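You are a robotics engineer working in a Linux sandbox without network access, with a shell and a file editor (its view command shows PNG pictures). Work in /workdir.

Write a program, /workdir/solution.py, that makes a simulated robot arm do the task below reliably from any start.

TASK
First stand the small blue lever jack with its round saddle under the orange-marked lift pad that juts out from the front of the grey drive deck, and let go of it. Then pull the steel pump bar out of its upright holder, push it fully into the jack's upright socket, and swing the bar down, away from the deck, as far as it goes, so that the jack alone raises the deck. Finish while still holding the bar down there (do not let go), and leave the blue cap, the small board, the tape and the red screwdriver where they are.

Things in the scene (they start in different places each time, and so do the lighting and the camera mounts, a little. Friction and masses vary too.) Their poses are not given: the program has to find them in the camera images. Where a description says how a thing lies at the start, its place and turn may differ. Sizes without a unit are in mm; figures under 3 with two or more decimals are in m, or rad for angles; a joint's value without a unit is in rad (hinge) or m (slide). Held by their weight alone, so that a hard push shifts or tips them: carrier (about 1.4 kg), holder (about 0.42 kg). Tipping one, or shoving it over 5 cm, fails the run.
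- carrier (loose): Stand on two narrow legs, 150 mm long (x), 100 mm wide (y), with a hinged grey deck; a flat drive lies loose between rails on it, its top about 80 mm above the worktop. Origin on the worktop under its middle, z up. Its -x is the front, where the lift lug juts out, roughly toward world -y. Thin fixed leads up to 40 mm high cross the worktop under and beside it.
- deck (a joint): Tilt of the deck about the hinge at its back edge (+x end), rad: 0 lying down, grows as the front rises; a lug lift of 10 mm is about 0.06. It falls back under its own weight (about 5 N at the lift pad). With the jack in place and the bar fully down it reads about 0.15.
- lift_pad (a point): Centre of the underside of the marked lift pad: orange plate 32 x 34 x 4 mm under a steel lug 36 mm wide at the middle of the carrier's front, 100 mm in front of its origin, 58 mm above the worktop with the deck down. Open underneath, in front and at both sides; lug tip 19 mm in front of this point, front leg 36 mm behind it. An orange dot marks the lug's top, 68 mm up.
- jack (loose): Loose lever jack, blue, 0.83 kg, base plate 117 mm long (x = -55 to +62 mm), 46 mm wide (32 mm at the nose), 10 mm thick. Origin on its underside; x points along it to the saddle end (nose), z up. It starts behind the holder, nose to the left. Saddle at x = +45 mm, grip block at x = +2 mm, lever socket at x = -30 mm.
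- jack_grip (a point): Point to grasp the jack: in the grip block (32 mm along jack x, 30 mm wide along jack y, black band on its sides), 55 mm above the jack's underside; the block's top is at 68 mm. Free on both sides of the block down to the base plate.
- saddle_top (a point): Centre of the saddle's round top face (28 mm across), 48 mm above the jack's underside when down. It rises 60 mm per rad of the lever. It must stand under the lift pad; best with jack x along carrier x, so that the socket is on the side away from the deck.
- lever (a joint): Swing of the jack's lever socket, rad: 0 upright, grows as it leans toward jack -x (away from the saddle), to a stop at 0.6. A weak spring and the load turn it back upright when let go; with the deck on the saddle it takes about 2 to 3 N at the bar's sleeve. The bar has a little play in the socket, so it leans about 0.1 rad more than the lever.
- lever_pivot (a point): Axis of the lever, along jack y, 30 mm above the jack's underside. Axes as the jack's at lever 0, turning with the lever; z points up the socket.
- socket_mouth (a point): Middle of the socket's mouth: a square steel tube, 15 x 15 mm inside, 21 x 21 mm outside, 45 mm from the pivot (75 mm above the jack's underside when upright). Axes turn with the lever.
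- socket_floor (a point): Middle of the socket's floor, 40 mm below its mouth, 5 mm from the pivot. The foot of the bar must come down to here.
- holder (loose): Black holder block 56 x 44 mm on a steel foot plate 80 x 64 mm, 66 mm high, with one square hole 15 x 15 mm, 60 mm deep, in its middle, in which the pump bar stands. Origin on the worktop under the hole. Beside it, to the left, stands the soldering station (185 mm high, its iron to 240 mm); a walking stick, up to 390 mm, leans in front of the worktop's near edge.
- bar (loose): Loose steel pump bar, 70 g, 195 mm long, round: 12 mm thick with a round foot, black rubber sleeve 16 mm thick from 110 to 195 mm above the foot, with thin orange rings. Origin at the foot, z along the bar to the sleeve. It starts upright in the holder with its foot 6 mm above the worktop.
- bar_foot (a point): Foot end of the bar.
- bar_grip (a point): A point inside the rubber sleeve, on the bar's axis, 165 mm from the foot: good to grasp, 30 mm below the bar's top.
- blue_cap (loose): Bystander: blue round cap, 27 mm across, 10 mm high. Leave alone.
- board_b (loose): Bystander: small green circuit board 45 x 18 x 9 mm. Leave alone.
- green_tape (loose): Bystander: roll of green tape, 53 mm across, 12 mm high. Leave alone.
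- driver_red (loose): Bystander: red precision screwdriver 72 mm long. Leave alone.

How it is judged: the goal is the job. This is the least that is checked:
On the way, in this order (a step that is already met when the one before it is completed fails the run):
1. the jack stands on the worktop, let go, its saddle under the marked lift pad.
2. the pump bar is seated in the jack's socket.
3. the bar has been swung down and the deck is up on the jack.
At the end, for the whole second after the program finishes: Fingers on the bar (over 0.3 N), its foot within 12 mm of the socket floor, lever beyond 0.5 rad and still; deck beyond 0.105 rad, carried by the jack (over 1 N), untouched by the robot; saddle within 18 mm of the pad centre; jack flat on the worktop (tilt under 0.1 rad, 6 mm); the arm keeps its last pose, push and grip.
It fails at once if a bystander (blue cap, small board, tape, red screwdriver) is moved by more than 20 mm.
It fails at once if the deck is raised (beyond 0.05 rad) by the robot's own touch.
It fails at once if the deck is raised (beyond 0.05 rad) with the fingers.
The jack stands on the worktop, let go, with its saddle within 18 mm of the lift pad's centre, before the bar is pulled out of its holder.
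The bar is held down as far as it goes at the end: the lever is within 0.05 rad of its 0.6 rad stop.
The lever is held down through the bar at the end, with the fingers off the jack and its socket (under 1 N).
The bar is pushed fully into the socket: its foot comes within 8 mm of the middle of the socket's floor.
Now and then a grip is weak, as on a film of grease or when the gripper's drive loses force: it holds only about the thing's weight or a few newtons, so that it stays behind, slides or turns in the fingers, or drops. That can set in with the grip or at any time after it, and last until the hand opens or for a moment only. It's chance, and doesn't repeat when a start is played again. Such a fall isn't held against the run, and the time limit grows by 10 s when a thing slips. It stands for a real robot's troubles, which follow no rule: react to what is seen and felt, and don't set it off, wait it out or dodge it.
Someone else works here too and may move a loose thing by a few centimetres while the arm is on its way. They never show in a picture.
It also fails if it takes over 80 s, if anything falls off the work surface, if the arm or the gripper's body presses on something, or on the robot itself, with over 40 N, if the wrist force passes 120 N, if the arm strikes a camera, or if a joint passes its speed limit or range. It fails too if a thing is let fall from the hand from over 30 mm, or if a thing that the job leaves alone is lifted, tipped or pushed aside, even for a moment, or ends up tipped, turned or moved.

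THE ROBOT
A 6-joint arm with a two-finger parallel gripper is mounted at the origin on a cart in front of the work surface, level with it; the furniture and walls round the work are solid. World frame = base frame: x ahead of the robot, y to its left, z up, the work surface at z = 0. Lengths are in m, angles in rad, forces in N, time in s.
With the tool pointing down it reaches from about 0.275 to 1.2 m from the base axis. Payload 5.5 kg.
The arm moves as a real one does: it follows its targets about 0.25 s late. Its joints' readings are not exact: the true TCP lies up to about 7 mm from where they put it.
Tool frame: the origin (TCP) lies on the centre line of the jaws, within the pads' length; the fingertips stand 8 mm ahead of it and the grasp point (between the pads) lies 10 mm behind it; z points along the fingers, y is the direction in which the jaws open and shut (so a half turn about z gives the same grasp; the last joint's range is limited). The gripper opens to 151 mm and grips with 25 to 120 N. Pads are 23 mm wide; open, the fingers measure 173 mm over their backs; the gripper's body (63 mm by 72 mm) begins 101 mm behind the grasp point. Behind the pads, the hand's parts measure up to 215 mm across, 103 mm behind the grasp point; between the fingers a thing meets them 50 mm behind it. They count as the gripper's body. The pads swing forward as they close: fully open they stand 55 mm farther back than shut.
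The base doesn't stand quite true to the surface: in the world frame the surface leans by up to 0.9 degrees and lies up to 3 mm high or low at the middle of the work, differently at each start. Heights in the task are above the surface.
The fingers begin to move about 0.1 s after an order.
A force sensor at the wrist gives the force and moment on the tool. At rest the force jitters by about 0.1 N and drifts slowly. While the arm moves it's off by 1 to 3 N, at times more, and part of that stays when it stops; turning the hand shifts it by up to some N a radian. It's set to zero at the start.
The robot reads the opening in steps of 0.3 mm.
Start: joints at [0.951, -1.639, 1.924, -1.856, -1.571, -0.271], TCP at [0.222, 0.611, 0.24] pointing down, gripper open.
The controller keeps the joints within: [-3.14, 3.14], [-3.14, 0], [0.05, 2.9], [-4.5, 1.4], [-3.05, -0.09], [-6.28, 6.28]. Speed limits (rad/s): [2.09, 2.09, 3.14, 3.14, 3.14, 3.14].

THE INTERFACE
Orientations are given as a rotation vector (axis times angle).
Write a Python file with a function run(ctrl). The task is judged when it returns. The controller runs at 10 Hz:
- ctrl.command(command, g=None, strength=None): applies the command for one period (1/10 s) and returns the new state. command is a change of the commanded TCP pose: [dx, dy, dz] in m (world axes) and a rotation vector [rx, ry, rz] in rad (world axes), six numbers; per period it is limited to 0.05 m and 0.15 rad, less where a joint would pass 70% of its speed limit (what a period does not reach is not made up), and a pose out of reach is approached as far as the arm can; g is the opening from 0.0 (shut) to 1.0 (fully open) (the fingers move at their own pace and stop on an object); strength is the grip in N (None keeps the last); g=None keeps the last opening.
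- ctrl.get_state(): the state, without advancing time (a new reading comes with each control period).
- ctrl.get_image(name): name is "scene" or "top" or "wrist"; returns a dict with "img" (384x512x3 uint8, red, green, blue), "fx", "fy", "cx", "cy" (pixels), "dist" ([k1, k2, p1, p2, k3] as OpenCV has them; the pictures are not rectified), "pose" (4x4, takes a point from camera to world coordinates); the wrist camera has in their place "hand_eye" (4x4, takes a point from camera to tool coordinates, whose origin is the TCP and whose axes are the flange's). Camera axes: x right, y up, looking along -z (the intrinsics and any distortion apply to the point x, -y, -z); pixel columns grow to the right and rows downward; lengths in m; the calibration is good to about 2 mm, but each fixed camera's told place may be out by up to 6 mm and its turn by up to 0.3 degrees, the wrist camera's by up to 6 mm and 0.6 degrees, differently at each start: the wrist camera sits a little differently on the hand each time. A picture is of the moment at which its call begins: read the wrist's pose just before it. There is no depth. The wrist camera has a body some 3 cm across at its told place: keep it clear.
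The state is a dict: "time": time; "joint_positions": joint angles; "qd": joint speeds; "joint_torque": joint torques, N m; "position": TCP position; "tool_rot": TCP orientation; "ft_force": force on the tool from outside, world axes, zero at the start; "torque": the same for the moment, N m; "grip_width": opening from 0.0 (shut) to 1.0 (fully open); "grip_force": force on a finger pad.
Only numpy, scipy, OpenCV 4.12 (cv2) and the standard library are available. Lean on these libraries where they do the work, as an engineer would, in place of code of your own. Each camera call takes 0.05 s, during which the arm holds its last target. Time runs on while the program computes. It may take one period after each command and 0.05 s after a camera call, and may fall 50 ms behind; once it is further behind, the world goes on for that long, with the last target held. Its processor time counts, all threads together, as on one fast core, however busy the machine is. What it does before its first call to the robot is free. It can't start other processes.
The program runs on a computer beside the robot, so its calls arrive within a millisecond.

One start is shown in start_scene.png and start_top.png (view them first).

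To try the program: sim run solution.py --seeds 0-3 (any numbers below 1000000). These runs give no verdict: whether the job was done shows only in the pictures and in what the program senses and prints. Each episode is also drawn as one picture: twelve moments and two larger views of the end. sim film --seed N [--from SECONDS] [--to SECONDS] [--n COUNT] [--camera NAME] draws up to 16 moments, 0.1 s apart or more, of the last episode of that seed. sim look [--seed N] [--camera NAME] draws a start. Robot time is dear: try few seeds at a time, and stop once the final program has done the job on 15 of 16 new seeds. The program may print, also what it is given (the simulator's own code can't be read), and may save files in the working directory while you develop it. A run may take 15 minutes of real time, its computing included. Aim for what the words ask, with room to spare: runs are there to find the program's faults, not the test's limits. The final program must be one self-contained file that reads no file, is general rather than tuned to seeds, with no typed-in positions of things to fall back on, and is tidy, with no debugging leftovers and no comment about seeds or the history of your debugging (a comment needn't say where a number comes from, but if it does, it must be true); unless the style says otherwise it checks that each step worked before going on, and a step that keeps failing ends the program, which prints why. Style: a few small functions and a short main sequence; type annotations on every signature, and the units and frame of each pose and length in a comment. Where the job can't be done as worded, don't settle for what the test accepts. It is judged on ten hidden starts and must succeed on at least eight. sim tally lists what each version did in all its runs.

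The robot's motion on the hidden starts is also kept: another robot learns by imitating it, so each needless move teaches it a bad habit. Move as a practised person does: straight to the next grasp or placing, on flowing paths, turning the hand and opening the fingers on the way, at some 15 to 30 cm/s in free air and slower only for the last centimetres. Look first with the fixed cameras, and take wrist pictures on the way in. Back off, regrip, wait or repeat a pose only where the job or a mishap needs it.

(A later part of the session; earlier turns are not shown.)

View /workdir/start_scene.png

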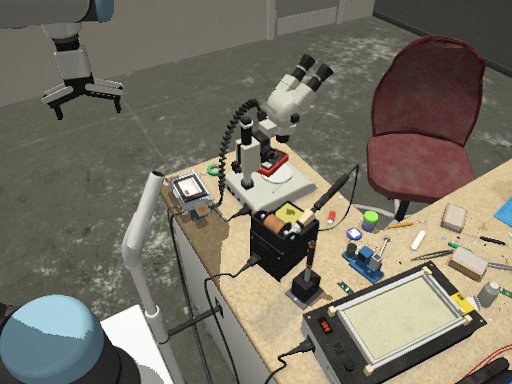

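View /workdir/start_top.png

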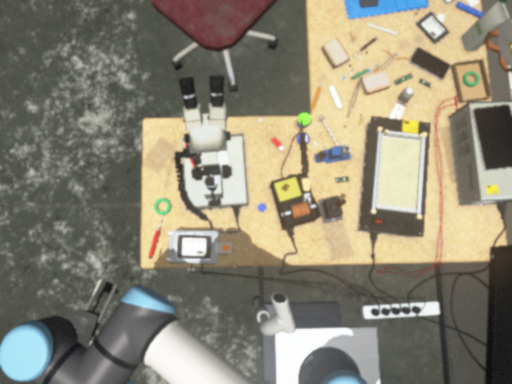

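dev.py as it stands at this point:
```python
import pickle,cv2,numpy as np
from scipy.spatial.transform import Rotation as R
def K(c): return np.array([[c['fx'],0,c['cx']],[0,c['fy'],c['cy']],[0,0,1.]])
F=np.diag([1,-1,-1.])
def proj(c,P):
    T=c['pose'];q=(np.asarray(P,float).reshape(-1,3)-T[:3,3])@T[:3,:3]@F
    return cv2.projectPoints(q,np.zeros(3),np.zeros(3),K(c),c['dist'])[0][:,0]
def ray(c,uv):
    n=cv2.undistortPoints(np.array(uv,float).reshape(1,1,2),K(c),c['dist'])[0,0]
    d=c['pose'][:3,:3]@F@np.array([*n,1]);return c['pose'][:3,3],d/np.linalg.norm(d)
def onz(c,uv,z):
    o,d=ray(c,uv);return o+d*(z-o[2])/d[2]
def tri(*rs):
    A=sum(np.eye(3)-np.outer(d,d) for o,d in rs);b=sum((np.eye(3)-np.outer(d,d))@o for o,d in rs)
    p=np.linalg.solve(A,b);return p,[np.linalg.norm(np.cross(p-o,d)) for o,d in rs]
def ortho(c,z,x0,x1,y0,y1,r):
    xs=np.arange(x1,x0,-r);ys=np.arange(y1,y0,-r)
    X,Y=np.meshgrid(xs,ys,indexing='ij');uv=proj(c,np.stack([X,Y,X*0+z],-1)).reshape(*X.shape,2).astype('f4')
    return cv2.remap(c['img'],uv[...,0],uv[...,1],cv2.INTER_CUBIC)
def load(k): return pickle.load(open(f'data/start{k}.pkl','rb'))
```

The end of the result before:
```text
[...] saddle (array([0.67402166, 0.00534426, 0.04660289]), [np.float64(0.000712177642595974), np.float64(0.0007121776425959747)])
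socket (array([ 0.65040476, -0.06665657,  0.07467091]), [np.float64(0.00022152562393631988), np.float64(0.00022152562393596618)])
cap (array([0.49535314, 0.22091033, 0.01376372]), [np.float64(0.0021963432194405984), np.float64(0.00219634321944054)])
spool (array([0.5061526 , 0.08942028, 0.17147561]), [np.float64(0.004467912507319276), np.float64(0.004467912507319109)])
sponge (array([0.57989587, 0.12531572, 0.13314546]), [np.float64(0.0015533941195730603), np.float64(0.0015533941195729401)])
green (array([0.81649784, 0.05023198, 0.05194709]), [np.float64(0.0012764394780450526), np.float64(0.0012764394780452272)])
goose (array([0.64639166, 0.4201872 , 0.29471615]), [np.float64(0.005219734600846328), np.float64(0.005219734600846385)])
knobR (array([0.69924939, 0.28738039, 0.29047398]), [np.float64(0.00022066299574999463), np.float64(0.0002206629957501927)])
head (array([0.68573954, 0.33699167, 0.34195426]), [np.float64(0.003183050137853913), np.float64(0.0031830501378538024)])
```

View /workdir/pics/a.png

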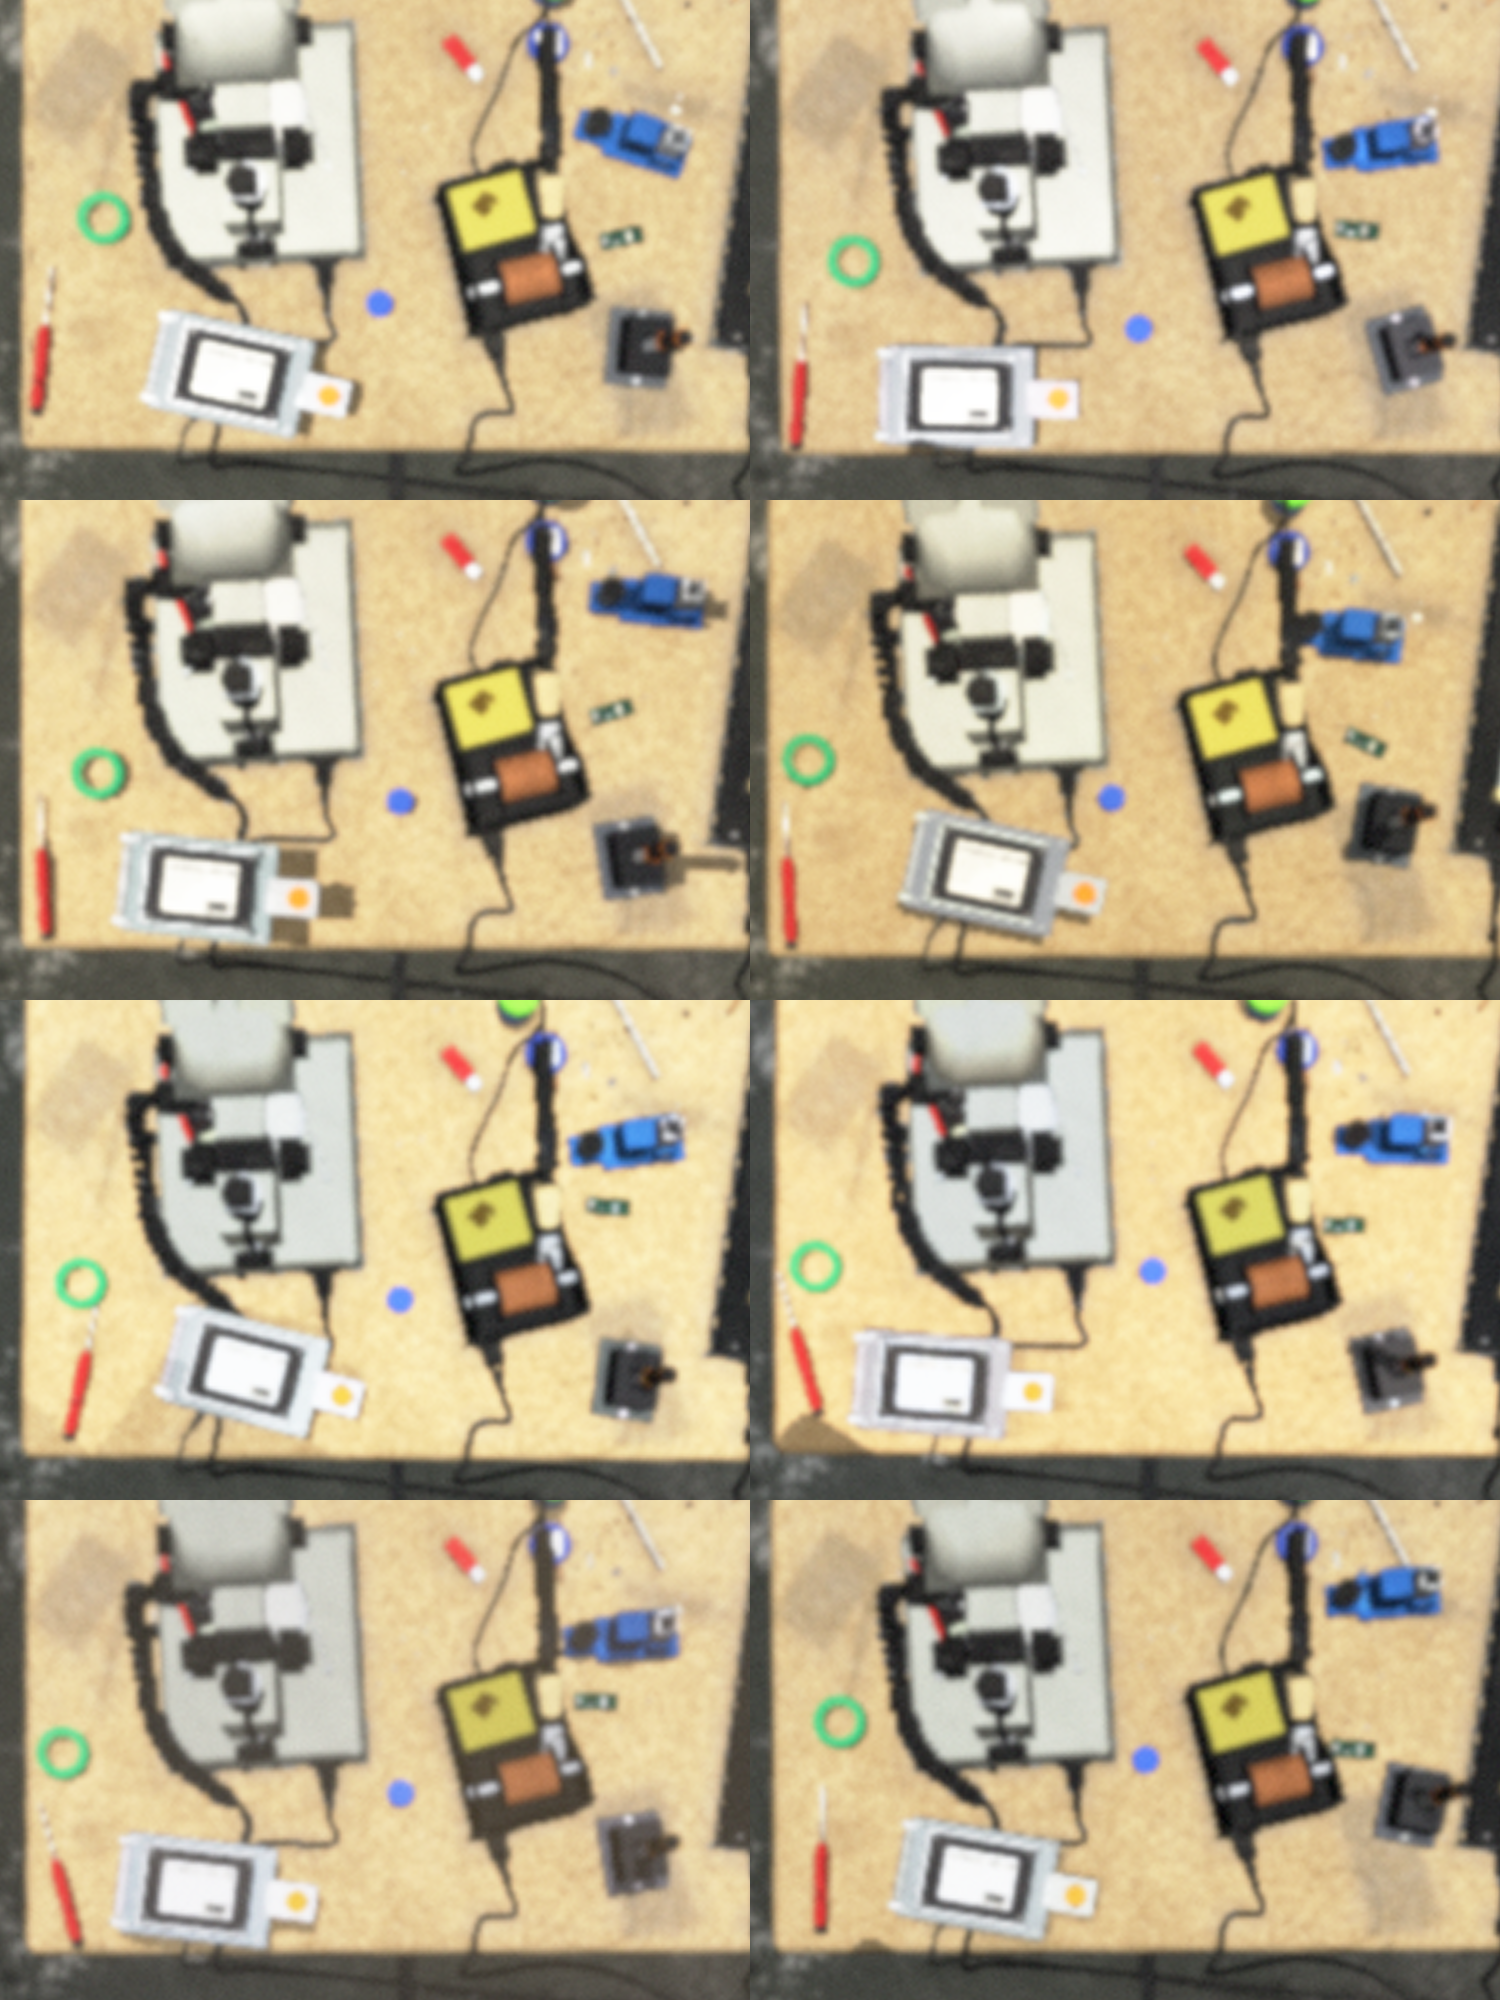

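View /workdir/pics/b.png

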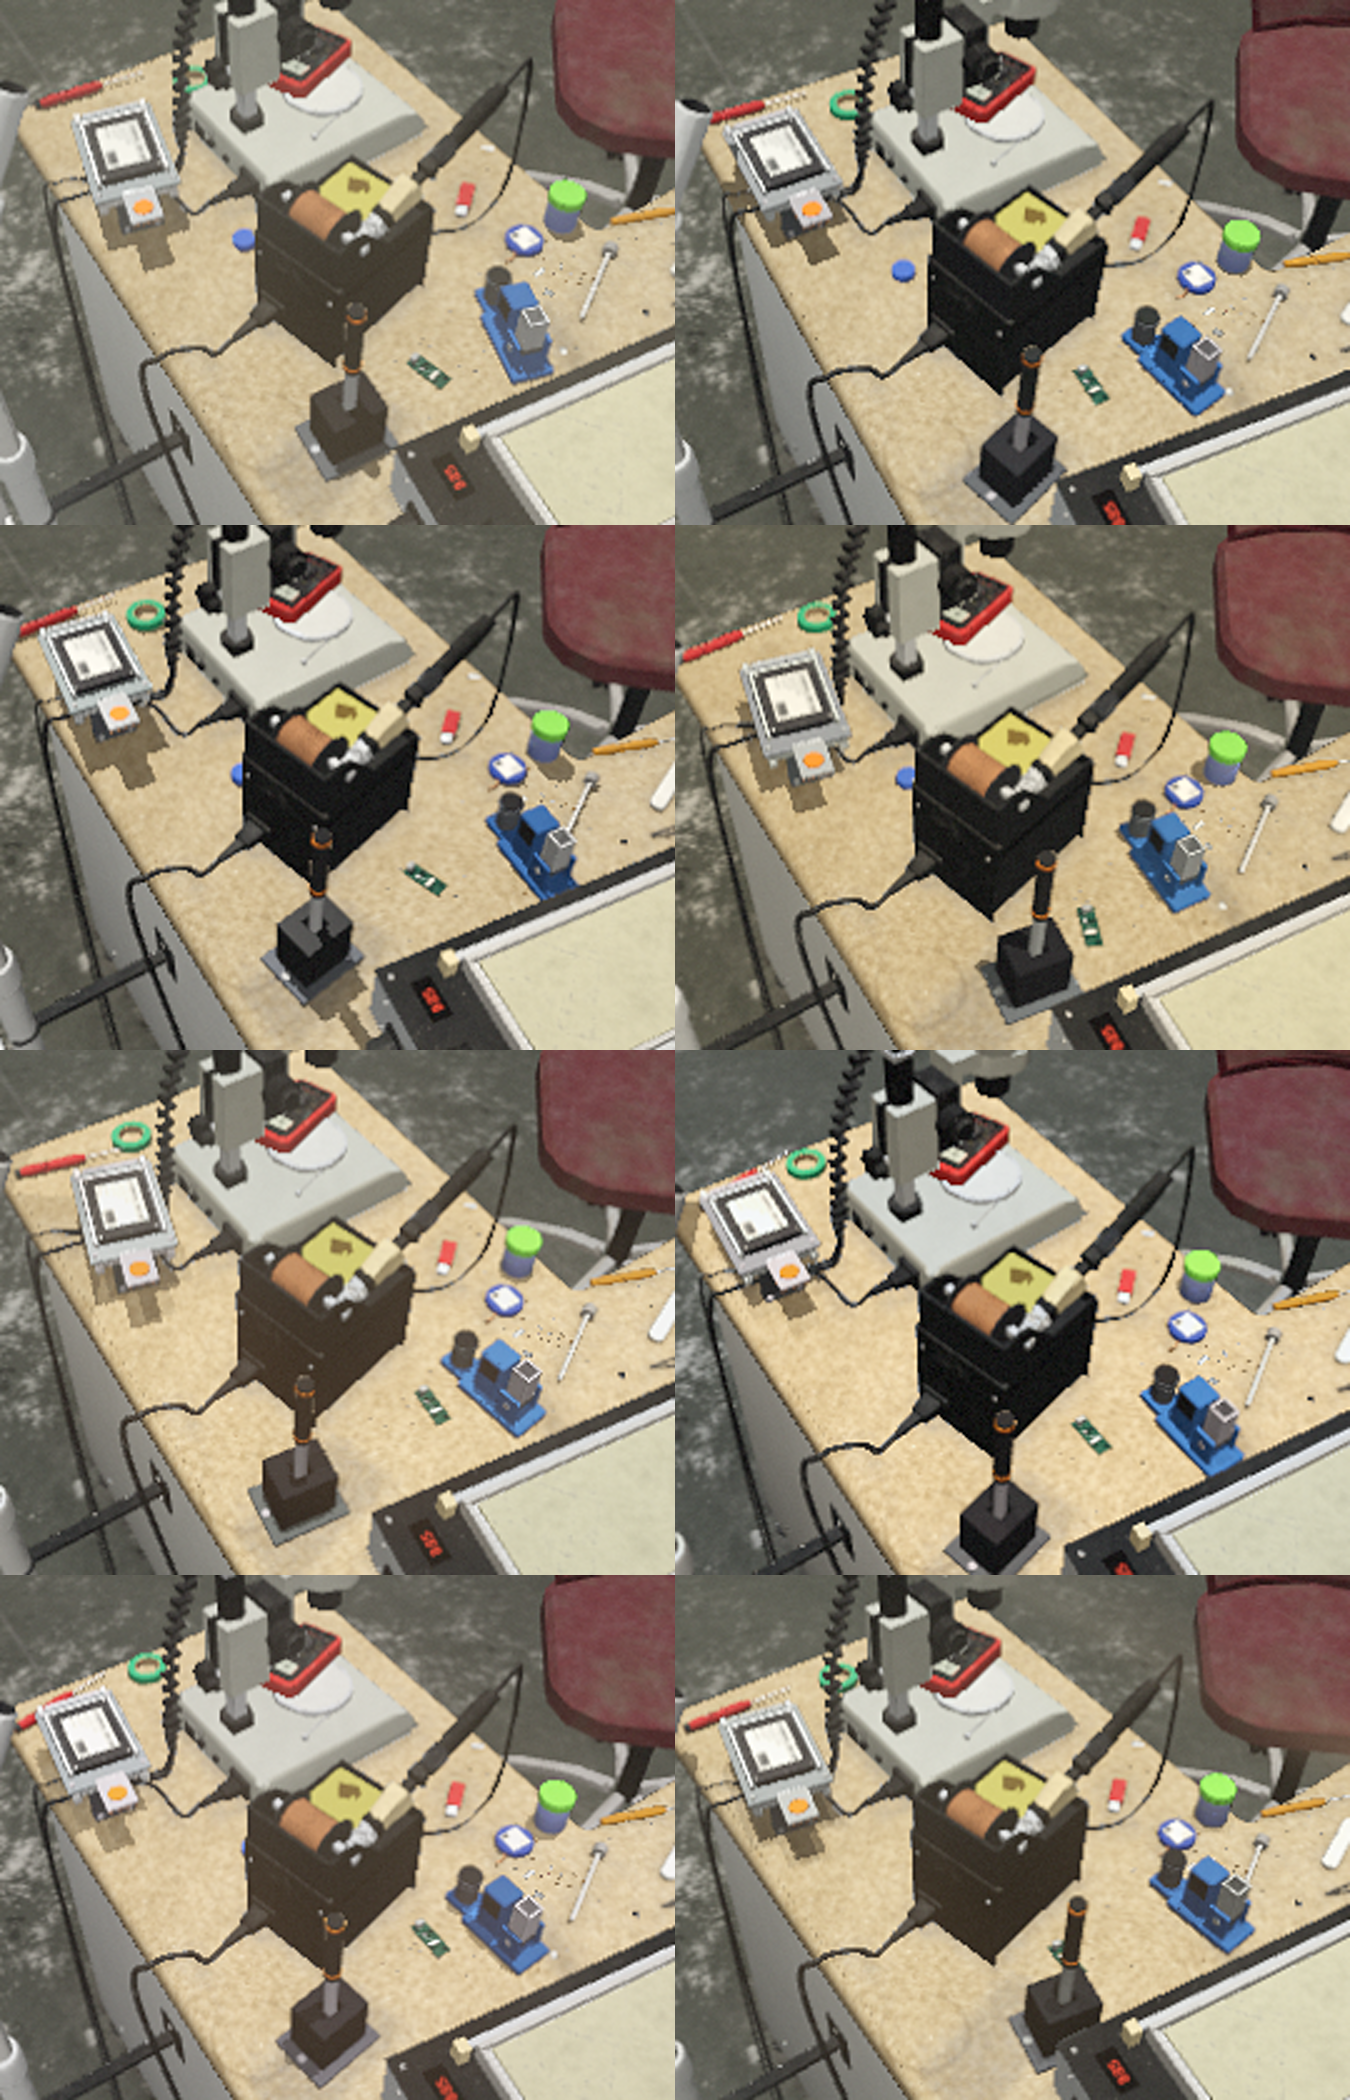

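```bash
cd /workdir; cat > kin.py <<'E'
import numpy as np
from scipy.spatial.transform import Rotation as R
M={'10e':(.1807,-.6127,-.57155,.17415,.11985,.11655),'10':(.1273,-.612,-.5723,.163941,.1157,.0922)}
def fk(q,m='10e'):
    d1,a2,a3,d4,d5,d6=M[m];T=np.diag([-1,-1,1,1.]);out=[]
    for t,d,a,al in zip(q,(d1,0,0,d4,d5,d6),(0,a2,a3,0,0,0),(np.pi/2,0,0,np.pi/2,-np.pi/2,0)):
        c,s,ca,sa=np.cos(t),np.sin(t),np.cos(al),np.sin(al)
        T=T@np.array([[c,-s*ca,s*sa,a*c],[s,c*ca,-c*sa,a*s],[0,sa,ca,d],[0,0,0,1]]);out.append(T)
    return out
E
python3 - <<'E'
from kin import *;from dev import *
np.set_printoptions(precision=4,suppress=True)
d=load(0);s=d['s']
for m in M:
    o=fk(s['joint_positions'],m);print(m,[t[:3,3] for t in o]);print(o[-1])
print(R.from_rotvec(s['tool_rot']).as_matrix())
for n,a,b in [('stickbend',(392,745),(825,985)),('stickcollar',(460,935),(805,937)),('st1',(762,622),(876,678)),('st2',(860,712),(988,645)),('st3',(968,645),(958,520)),('st4',(872,582),(842,538)),('heater',(1015,912),(1153,633)),('heatercorner',(925,935),(1112,688)),('plug',(770,765),(895,685)),('lead',(705,812),(912,748)),('lead2',(625,828),(880,760)),('mlead',(683,643),(742,680))]:
    print(n,tri(ray(d['scene'],(np.array(a)-1)/3),ray(d['top'],(np.array(b)-1)/3)))
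E
```

```text
10e [array([0.    , 0.    , 0.1807]), array([-0.0242, -0.0338,  0.792 ]), array([0.2944, 0.4126, 0.631 ]), array([0.1527, 0.5137, 0.631 ]), array([0.2223, 0.6113, 0.631 ]), array([0.2223, 0.6113, 0.5145])]
[[ 0.9398 -0.3417 -0.      0.2223]
 [-0.3417 -0.9398 -0.      0.6113]
 [-0.      0.     -1.      0.5145]
 [ 0.      0.      0.      1.    ]]
10 [array([0.    , 0.    , 0.1273]), array([-0.0241, -0.0338,  0.7379]), array([0.2949, 0.4132, 0.5767]), array([0.1614, 0.5084, 0.5767]), array([0.2286, 0.6026, 0.5767]), array([0.2286, 0.6026, 0.4845])]
[[ 0.9398 -0.3417 -0.      0.2286]
 [-0.3417 -0.9398 -0.      0.6026]
 [-0.      0.     -1.      0.4845]
 [ 0.      0.      0.      1.    ]]
[[ 0.3417  0.9398 -0.    ]
 [ 0.9398 -0.3417 -0.    ]
 [-0.     -0.     -1.    ]]
stickbend (array([0.178 , 0.1867, 0.1613]), [np.float64(0.0009827405263010726), np.float64(0.0009827405263010474)])
stickcollar (array([ 0.1757,  0.1975, -0.126 ]), [np.float64(0.005659558468447678), np.float64(0.005659558468447662)])
st1 (array([0.4628, 0.1363, 0.1733]), [np.float64(0.005852629457180259), np.float64(0.005852629457180252)])
st2 (array([0.4902, 0.0303, 0.1529]), [np.float64(7.422896556459843e-05), np.float64(7.422896556471475e-05)])
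st3 (array([0.6144, 0.0537, 0.1328]), [np.float64(0.00040490483822419913), np.float64(0.0004049048382241512)])
st4 (array([0.5984, 0.1664, 0.1229]), [np.float64(0.0008328959394588291), np.float64(0.0008328959394586517)])
heater (array([ 0.5055, -0.142 ,  0.0977]), [np.float64(0.0013711537122541159), np.float64(0.001371153712254128)])
heatercorner (array([ 0.4534, -0.1084,  0.0664]), [np.float64(0.00023949892035026056), np.float64(0.00023949892035019977)])
plug (array([0.4563, 0.1076, 0.0279]), [np.float64(0.0018288008859262987), np.float64(0.0018288008859264741)])
lead (array([0.3879, 0.0923, 0.0312]), [np.float64(0.0054581603298778075), np.float64(0.005458160329877771)])
lead2 (array([0.3531, 0.1286, 0.0017]), [np.float64(0.02835720935580145), np.float64(0.028357209355801397)])
mlead (array([0.4599, 0.2669, 0.0376]), [np.float64(0.0026403556849342335), np.float64(0.002640355684934351)])
```

```bash
cd /workdir; cat >> kin.py <<'E'
from scipy.optimize import least_squares
def tcp(q):
    T=fk(q)[-1]@np.array([[0,1,0,0],[-1,0,0,0],[0,0,1,.2745],[0,0,0,1.]]);return T
Q0=np.array([0.951,-1.639,1.924,-1.856,-1.571,-0.271])
def ik(p,Rm,q0):
    f=lambda q:np.r_[tcp(q)[:3,3]-p,R.from_matrix(tcp(q)[:3,:3].T@Rm).as_rotvec()]
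    return least_squares(f,q0).x
def segd(a,b,c,d):
    t=np.linspace(0,1,40)[:,None];A=a+(b-a)*t;B=c+(d-c)*t
    return np.linalg.norm(A[:,None]-B[None],axis=2).min()
def stickclear(q):
    o=fk(q);s=(np.array([.178,.187,.161]),np.array([.277,.169,.370]));P=[t[:3,3] for t in o];z3=o[2][:3,2];z4=o[3][:3,2];z5=o[4][:3,2]
    caps={'fore':(P[1]+z3*.039,P[2]+z3*.039,.05),'w1':(P[2]-z3*.01,P[3],.05),'w2':(P[3]-z4*.03,P[4],.05),'w3':(P[4],P[5]+z5*.16,.048),'upper':(P[0]+z3*.176,P[1]+z3*.176,.07)}
    return {k:round(segd(a,b,*s)-r-.022,3) for k,(a,b,r) in caps.items()}
E
python3 - <<'E'
from kin import *
print(tcp(Q0).round(3))
def hand(yaw,tilt): return (R.from_euler('z',yaw)*R.from_euler('y',-tilt)).as_matrix()@np.diag([-1,1,-1.])
for pad in [(.39,.26),(.39,.31),(.41,.26)]:
 for yaw in (1.57,1.3):
  for tilt in (0,.2,.3,.4):
   for back in (0.043,0.08):
    p=np.array([pad[0]-back*np.cos(yaw),pad[1]-back*np.sin(yaw),.047])
    q=ik(p,hand(yaw,tilt),Q0+[-.8,0,0.4,0,0,2]);print(pad,yaw,tilt,back,q.round(2),{k:float(v) for k,v in stickclear(q).items()})
E
```

```text
[[ 0.342  0.94   0.     0.222]
 [ 0.94  -0.342  0.     0.611]
 [ 0.     0.    -1.     0.24 ]
 [ 0.     0.     0.     1.   ]]
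(0.39, 0.26) 1.57 0 0.043 [ 0.11 -1.86  2.48 -2.19 -1.57  1.68] {'fore': 0.049, 'w1': -0.004, 'w2': 0.005, 'w3': 0.053, 'upper': 0.106}
(0.39, 0.26) 1.57 0 0.08 [ 0.01 -1.9   2.5  -2.17 -1.57  1.59] {'fore': 0.071, 'w1': -0.004, 'w2': -0.003, 'w3': 0.044, 'upper': 0.09}
(0.39, 0.26) 1.57 0.2 0.043 [-0.09 -1.93  2.53 -2.15 -1.37  1.48] {'fore': 0.095, 'w1': -0.006, 'w2': -0.007, 'w3': 0.044, 'upper': 0.072}
(0.39, 0.26) 1.57 0.2 0.08 [-0.19 -1.97  2.54 -2.11 -1.37  1.38] {'fore': 0.119, 'w1': 0.007, 'w2': 0.007, 'w3': 0.055, 'upper': 0.055}
(0.39, 0.26) 1.57 0.3 0.043 [-0.19 -1.95  2.55 -2.11 -1.28  1.37] {'fore': 0.117, 'w1': 0.001, 'w2': 0.001, 'w3': 0.053, 'upper': 0.054}
(0.39, 0.26) 1.57 0.3 0.08 [-0.29 -1.98  2.56 -2.06 -1.28  1.27] {'fore': 0.141, 'w1': 0.021, 'w2': 0.02, 'w3': 0.071, 'upper': 0.038}
(0.39, 0.26) 1.57 0.4 0.043 [-0.29 -1.96  2.57 -2.06 -1.19  1.26] {'fore': 0.138, 'w1': 0.015, 'w2': 0.014, 'w3': 0.069, 'upper': 0.038}
(0.39, 0.26) 1.57 0.4 0.08 [-0.39 -1.98  2.57 -2.   -1.2   1.15] {'fore': 0.161, 'w1': 0.039, 'w2': 0.035, 'w3': 0.092, 'upper': 0.023}
(0.39, 0.26) 1.3 0 0.043 [ 0.11 -1.88  2.49 -2.18 -1.57  1.96] {'fore': 0.048, 'w1': -0.003, 'w2': 0.006, 'w3': 0.043, 'upper': 0.107}
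(0.39, 0.26) 1.3 0 0.08 [ 0.02 -1.95  2.53 -2.15 -1.57  1.87] {'fore': 0.072, 'w1': 0.002, 'w2': -0.003, 'w3': 0.023, 'upper': 0.092}
(0.39, 0.26) 1.3 0.2 0.043 [-0.09 -2.    2.58 -2.19 -1.37  1.76] {'fore': 0.095, 'w1': -0.003, 'w2': -0.012, 'w3': 0.015, 'upper': 0.072}
(0.39, 0.26) 1.3 0.2 0.08 [-0.2  -2.07  2.6  -2.12 -1.37  1.65] {'fore': 0.122, 'w1': 0.012, 'w2': 0.003, 'w3': 0.019, 'upper': 0.054}
(0.39, 0.26) 1.3 0.3 0.043 [-0.2  -2.05  2.62 -2.16 -1.27  1.64] {'fore': 0.12, 'w1': 0.005, 'w2': -0.005, 'w3': 0.018, 'upper': 0.053}
(0.39, 0.26) 1.3 0.3 0.08 [-0.32 -2.12  2.63 -2.07 -1.27  1.52] {'fore': 0.145, 'w1': 0.024, 'w2': 0.018, 'w3': 0.033, 'upper': 0.034}
(0.39, 0.26) 1.3 0.4 0.043 [-0.32 -2.1   2.65 -2.11 -1.17  1.52] {'fore': 0.142, 'w1': 0.017, 'w2': 0.011, 'w3': 0.032, 'upper': 0.034}
(0.39, 0.26) 1.3 0.4 0.08 [-0.45 -2.16  2.66 -2.   -1.18  1.38] {'fore': 0.166, 'w1': 0.037, 'w2': 0.036, 'w3': 0.054, 'upper': 0.016}
(0.39, 0.31) 1.57 0 0.043 [ 0.22 -1.8   2.44 -2.21 -1.57  1.79] {'fore': 0.023, 'w1': -0.003, 'w2': 0.026, 'w3': 0.08, 'upper': 0.126}
(0.39, 0.31) 1.57 0 0.08 [ 0.14 -1.85  2.47 -2.19 -1.57  1.71] {'fore': 0.041, 'w1': -0.004, 'w2': 0.01, 'w3': 0.058, 'upper': 0.112}
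(0.39, 0.31) 1.57 0.2 0.043 [ 0.04 -1.88  2.51 -2.21 -1.37  1.61] {'fore': 0.061, 'w1': -0.012, 'w2': -0.011, 'w3': 0.047, 'upper': 0.094}
(0.39, 0.31) 1.57 0.2 0.08 [-0.06 -1.92  2.52 -2.16 -1.37  1.51] {'fore': 0.086, 'w1': -0.009, 'w2': -0.01, 'w3': 0.043, 'upper': 0.078}
(0.39, 0.31) 1.57 0.3 0.043 [-0.06 -1.91  2.54 -2.18 -1.27  1.51] {'fore': 0.083, 'w1': -0.018, 'w2': -0.018, 'w3': 0.043, 'upper': 0.077}
(0.39, 0.31) 1.57 0.3 0.08 [-0.16 -1.94  2.55 -2.13 -1.27  1.41] {'fore': 0.108, 'w1': -0.005, 'w2': -0.005, 'w3': 0.049, 'upper': 0.06}
(0.39, 0.31) 1.57 0.4 0.043 [-0.16 -1.92  2.56 -2.14 -1.18  1.4 ] {'fore': 0.105, 'w1': -0.014, 'w2': -0.014, 'w3': 0.048, 'upper': 0.06}
(0.39, 0.31) 1.57 0.4 0.08 [-0.26 -1.95  2.57 -2.08 -1.18  1.29] {'fore': 0.13, 'w1': 0.007, 'w2': 0.007, 'w3': 0.063, 'upper': 0.044}
(0.39, 0.31) 1.3 0 0.043 [ 0.23 -1.82  2.45 -2.2  -1.57  2.07] {'fore': 0.02, 'w1': -0.004, 'w2': 0.028, 'w3': 0.072, 'upper': 0.128}
(0.39, 0.31) 1.3 0 0.08 [ 0.15 -1.89  2.49 -2.18 -1.57  1.99] {'fore': 0.039, 'w1': -0.001, 'w2': 0.012, 'w3': 0.042, 'upper': 0.114}
(0.39, 0.31) 1.3 0.2 0.043 [ 0.05 -1.93  2.55 -2.25 -1.38  1.9 ] {'fore': 0.06, 'w1': -0.007, 'w2': -0.014, 'w3': 0.021, 'upper': 0.097}
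(0.39, 0.31) 1.3 0.2 0.08 [-0.05 -2.01  2.58 -2.19 -1.38  1.8 ] {'fore': 0.088, 'w1': 0.002, 'w2': -0.014, 'w3': 0.004, 'upper': 0.079}
(0.39, 0.31) 1.3 0.3 0.043 [-0.05 -1.99  2.6  -2.25 -1.28  1.8 ] {'fore': 0.085, 'w1': -0.007, 'w2': -0.026, 'w3': 0.005, 'upper': 0.079}
(0.39, 0.31) 1.3 0.3 0.08 [-0.16 -2.06  2.62 -2.17 -1.27  1.69] {'fore': 0.114, 'w1': 0.007, 'w2': -0.011, 'w3': 0.002, 'upper': 0.06}
(0.39, 0.31) 1.3 0.4 0.043 [-0.16 -2.04  2.64 -2.23 -1.17  1.69] {'fore': 0.111, 'w1': -0.001, 'w2': -0.022, 'w3': 0.002, 'upper': 0.06}
(0.39, 0.31) 1.3 0.4 0.08 [-0.28 -2.12  2.66 -2.11 -1.17  1.56] {'fore': 0.138, 'w1': 0.017, 'w2': 0.003, 'w3': 0.015, 'upper': 0.04}
(0.41, 0.26) 1.57 0 0.043 [ 0.1  -1.82  2.45 -2.2  -1.57  1.67] {'fore': 0.051, 'w1': -0.002, 'w2': 0.004, 'w3': 0.071, 'upper': 0.105}
(0.41, 0.26) 1.57 0 0.08 [ 0.01 -1.86  2.47 -2.19 -1.57  1.59] {'fore': 0.072, 'w1': -0.003, 'w2': -0.003, 'w3': 0.063, 'upper': 0.09}
(0.41, 0.26) 1.57 0.2 0.043 [-0.09 -1.89  2.5  -2.17 -1.37  1.48] {'fore': 0.094, 'w1': -0.005, 'w2': -0.007, 'w3': 0.064, 'upper': 0.072}
(0.41, 0.26) 1.57 0.2 0.08 [-0.18 -1.91  2.51 -2.14 -1.37  1.39] {'fore': 0.118, 'w1': 0.008, 'w2': 0.006, 'w3': 0.073, 'upper': 0.056}
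(0.41, 0.26) 1.57 0.3 0.043 [-0.18 -1.9   2.52 -2.14 -1.28  1.38] {'fore': 0.116, 'w1': 0.003, 'w2': 0.0, 'w3': 0.072, 'upper': 0.056}
(0.41, 0.26) 1.57 0.3 0.08 [-0.28 -1.93  2.53 -2.09 -1.28  1.28] {'fore': 0.14, 'w1': 0.024, 'w2': 0.018, 'w3': 0.088, 'upper': 0.041}
(0.41, 0.26) 1.57 0.4 0.043 [-0.28 -1.91  2.54 -2.09 -1.19  1.27] {'fore': 0.137, 'w1': 0.018, 'w2': 0.012, 'w3': 0.086, 'upper': 0.041}
(0.41, 0.26) 1.57 0.4 0.08 [-0.37 -1.93  2.54 -2.03 -1.2   1.17] {'fore': 0.16, 'w1': 0.043, 'w2': 0.034, 'w3': 0.106, 'upper': 0.026}
(0.41, 0.26) 1.3 0 0.043 [ 0.11 -1.84  2.46 -2.19 -1.57  1.95] {'fore': 0.048, 'w1': -0.004, 'w2': 0.005, 'w3': 0.061, 'upper': 0.106}
(0.41, 0.26) 1.3 0 0.08 [ 0.02 -1.9   2.5  -2.17 -1.57  1.86] {'fore': 0.069, 'w1': -0.003, 'w2': -0.003, 'w3': 0.043, 'upper': 0.091}
(0.41, 0.26) 1.3 0.2 0.043 [-0.08 -1.95  2.55 -2.21 -1.37  1.76] {'fore': 0.091, 'w1': -0.011, 'w2': -0.013, 'w3': 0.035, 'upper': 0.073}
(0.41, 0.26) 1.3 0.2 0.08 [-0.19 -2.01  2.58 -2.16 -1.37  1.66] {'fore': 0.117, 'w1': 0.003, 'w2': 0.001, 'w3': 0.036, 'upper': 0.055}
(0.41, 0.26) 1.3 0.3 0.043 [-0.19 -1.99  2.59 -2.19 -1.27  1.66] {'fore': 0.114, 'w1': -0.005, 'w2': -0.007, 'w3': 0.036, 'upper': 0.055}
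(0.41, 0.26) 1.3 0.3 0.08 [-0.3  -2.05  2.61 -2.12 -1.27  1.54] {'fore': 0.139, 'w1': 0.015, 'w2': 0.014, 'w3': 0.047, 'upper': 0.037}
(0.41, 0.26) 1.3 0.4 0.043 [-0.3  -2.03  2.63 -2.16 -1.17  1.54] {'fore': 0.136, 'w1': 0.008, 'w2': 0.007, 'w3': 0.046, 'upper': 0.037}
(0.41, 0.26) 1.3 0.4 0.08 [-0.42 -2.09  2.64 -2.06 -1.18  1.41] {'fore': 0.16, 'w1': 0.031, 'w2': 0.031, 'w3': 0.065, 'upper': 0.02}
```

```bash
cd /workdir; sed -i "s/caps={.*/caps={'fore':(P[1]+z3*.039,P[2]+z3*.039,.043),'w1':(P[2]+z3*.009,P[2]+z3*.169,.046),'w2':(P[3]-z4*.03,P[4]+z4*.01,.046),'w3':(P[4],P[5]+z5*.16,.046),'upper':(P[0]+z3*.176,P[1]+z3*.176,.06)}/" kin.py
python3 - <<'E'
from kin import *
from dev import *
def hand(yaw,tilt): return (R.from_euler('z',yaw)*R.from_euler('y',-tilt)).as_matrix()@np.diag([-1,1,-1.])
for tilt in (-.5,-.4,-.3,-.2,-.1,0,.1,.3,.5,.6,.7):
 res=[]
 for pad in [(.385,.25),(.385,.31),(.415,.25),(.415,.31)]:
  for yaw in (1.6,1.3):
   for back in (0.043,0.08):
    p=np.array([pad[0]-back*np.cos(yaw),pad[1]-back*np.sin(yaw),.054])
    q=ik(p,hand(yaw,tilt),Q0+[-.8,0,0.4,0,0,2]);res.append(list(stickclear(q).values()))
 print(tilt,np.min(res,0))
ims=[]
for k in range(4):
    d=load(k);ims.append(np.hstack([cv2.resize(d['scene']['img'][150:290,105:205],None,fx=4,fy=4,interpolation=cv2.INTER_CUBIC),cv2.resize(d['top']['img'][240:380,230:330],None,fx=4,fy=4,interpolation=cv2.INTER_CUBIC)]))
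cv2.imwrite('pics/a.png',np.vstack([np.hstack(ims[:2]),np.hstack(ims[2:])])[:,:,::-1])
E
```

View /workdir/pics/a.png

```text
-0.5 [0.01  0.007 0.076 0.112 0.16 ]
-0.4 [0.008 0.    0.055 0.096 0.151]
-0.3 [ 0.016 -0.     0.037  0.075  0.14 ]
-0.2 [0.022 0.003 0.022 0.053 0.127]
-0.1 [0.024 0.006 0.011 0.033 0.112]
0 [0.032 0.007 0.007 0.019 0.096]
0.1 [0.048 0.    0.002 0.015 0.078]
0.3 [ 0.088 -0.012 -0.017 -0.001  0.038]
0.5 [ 0.133  0.006 -0.003  0.012  0.008]
0.6 [0.152 0.022 0.015 0.033 0.003]
0.7 [0.168 0.038 0.033 0.05  0.003]
```

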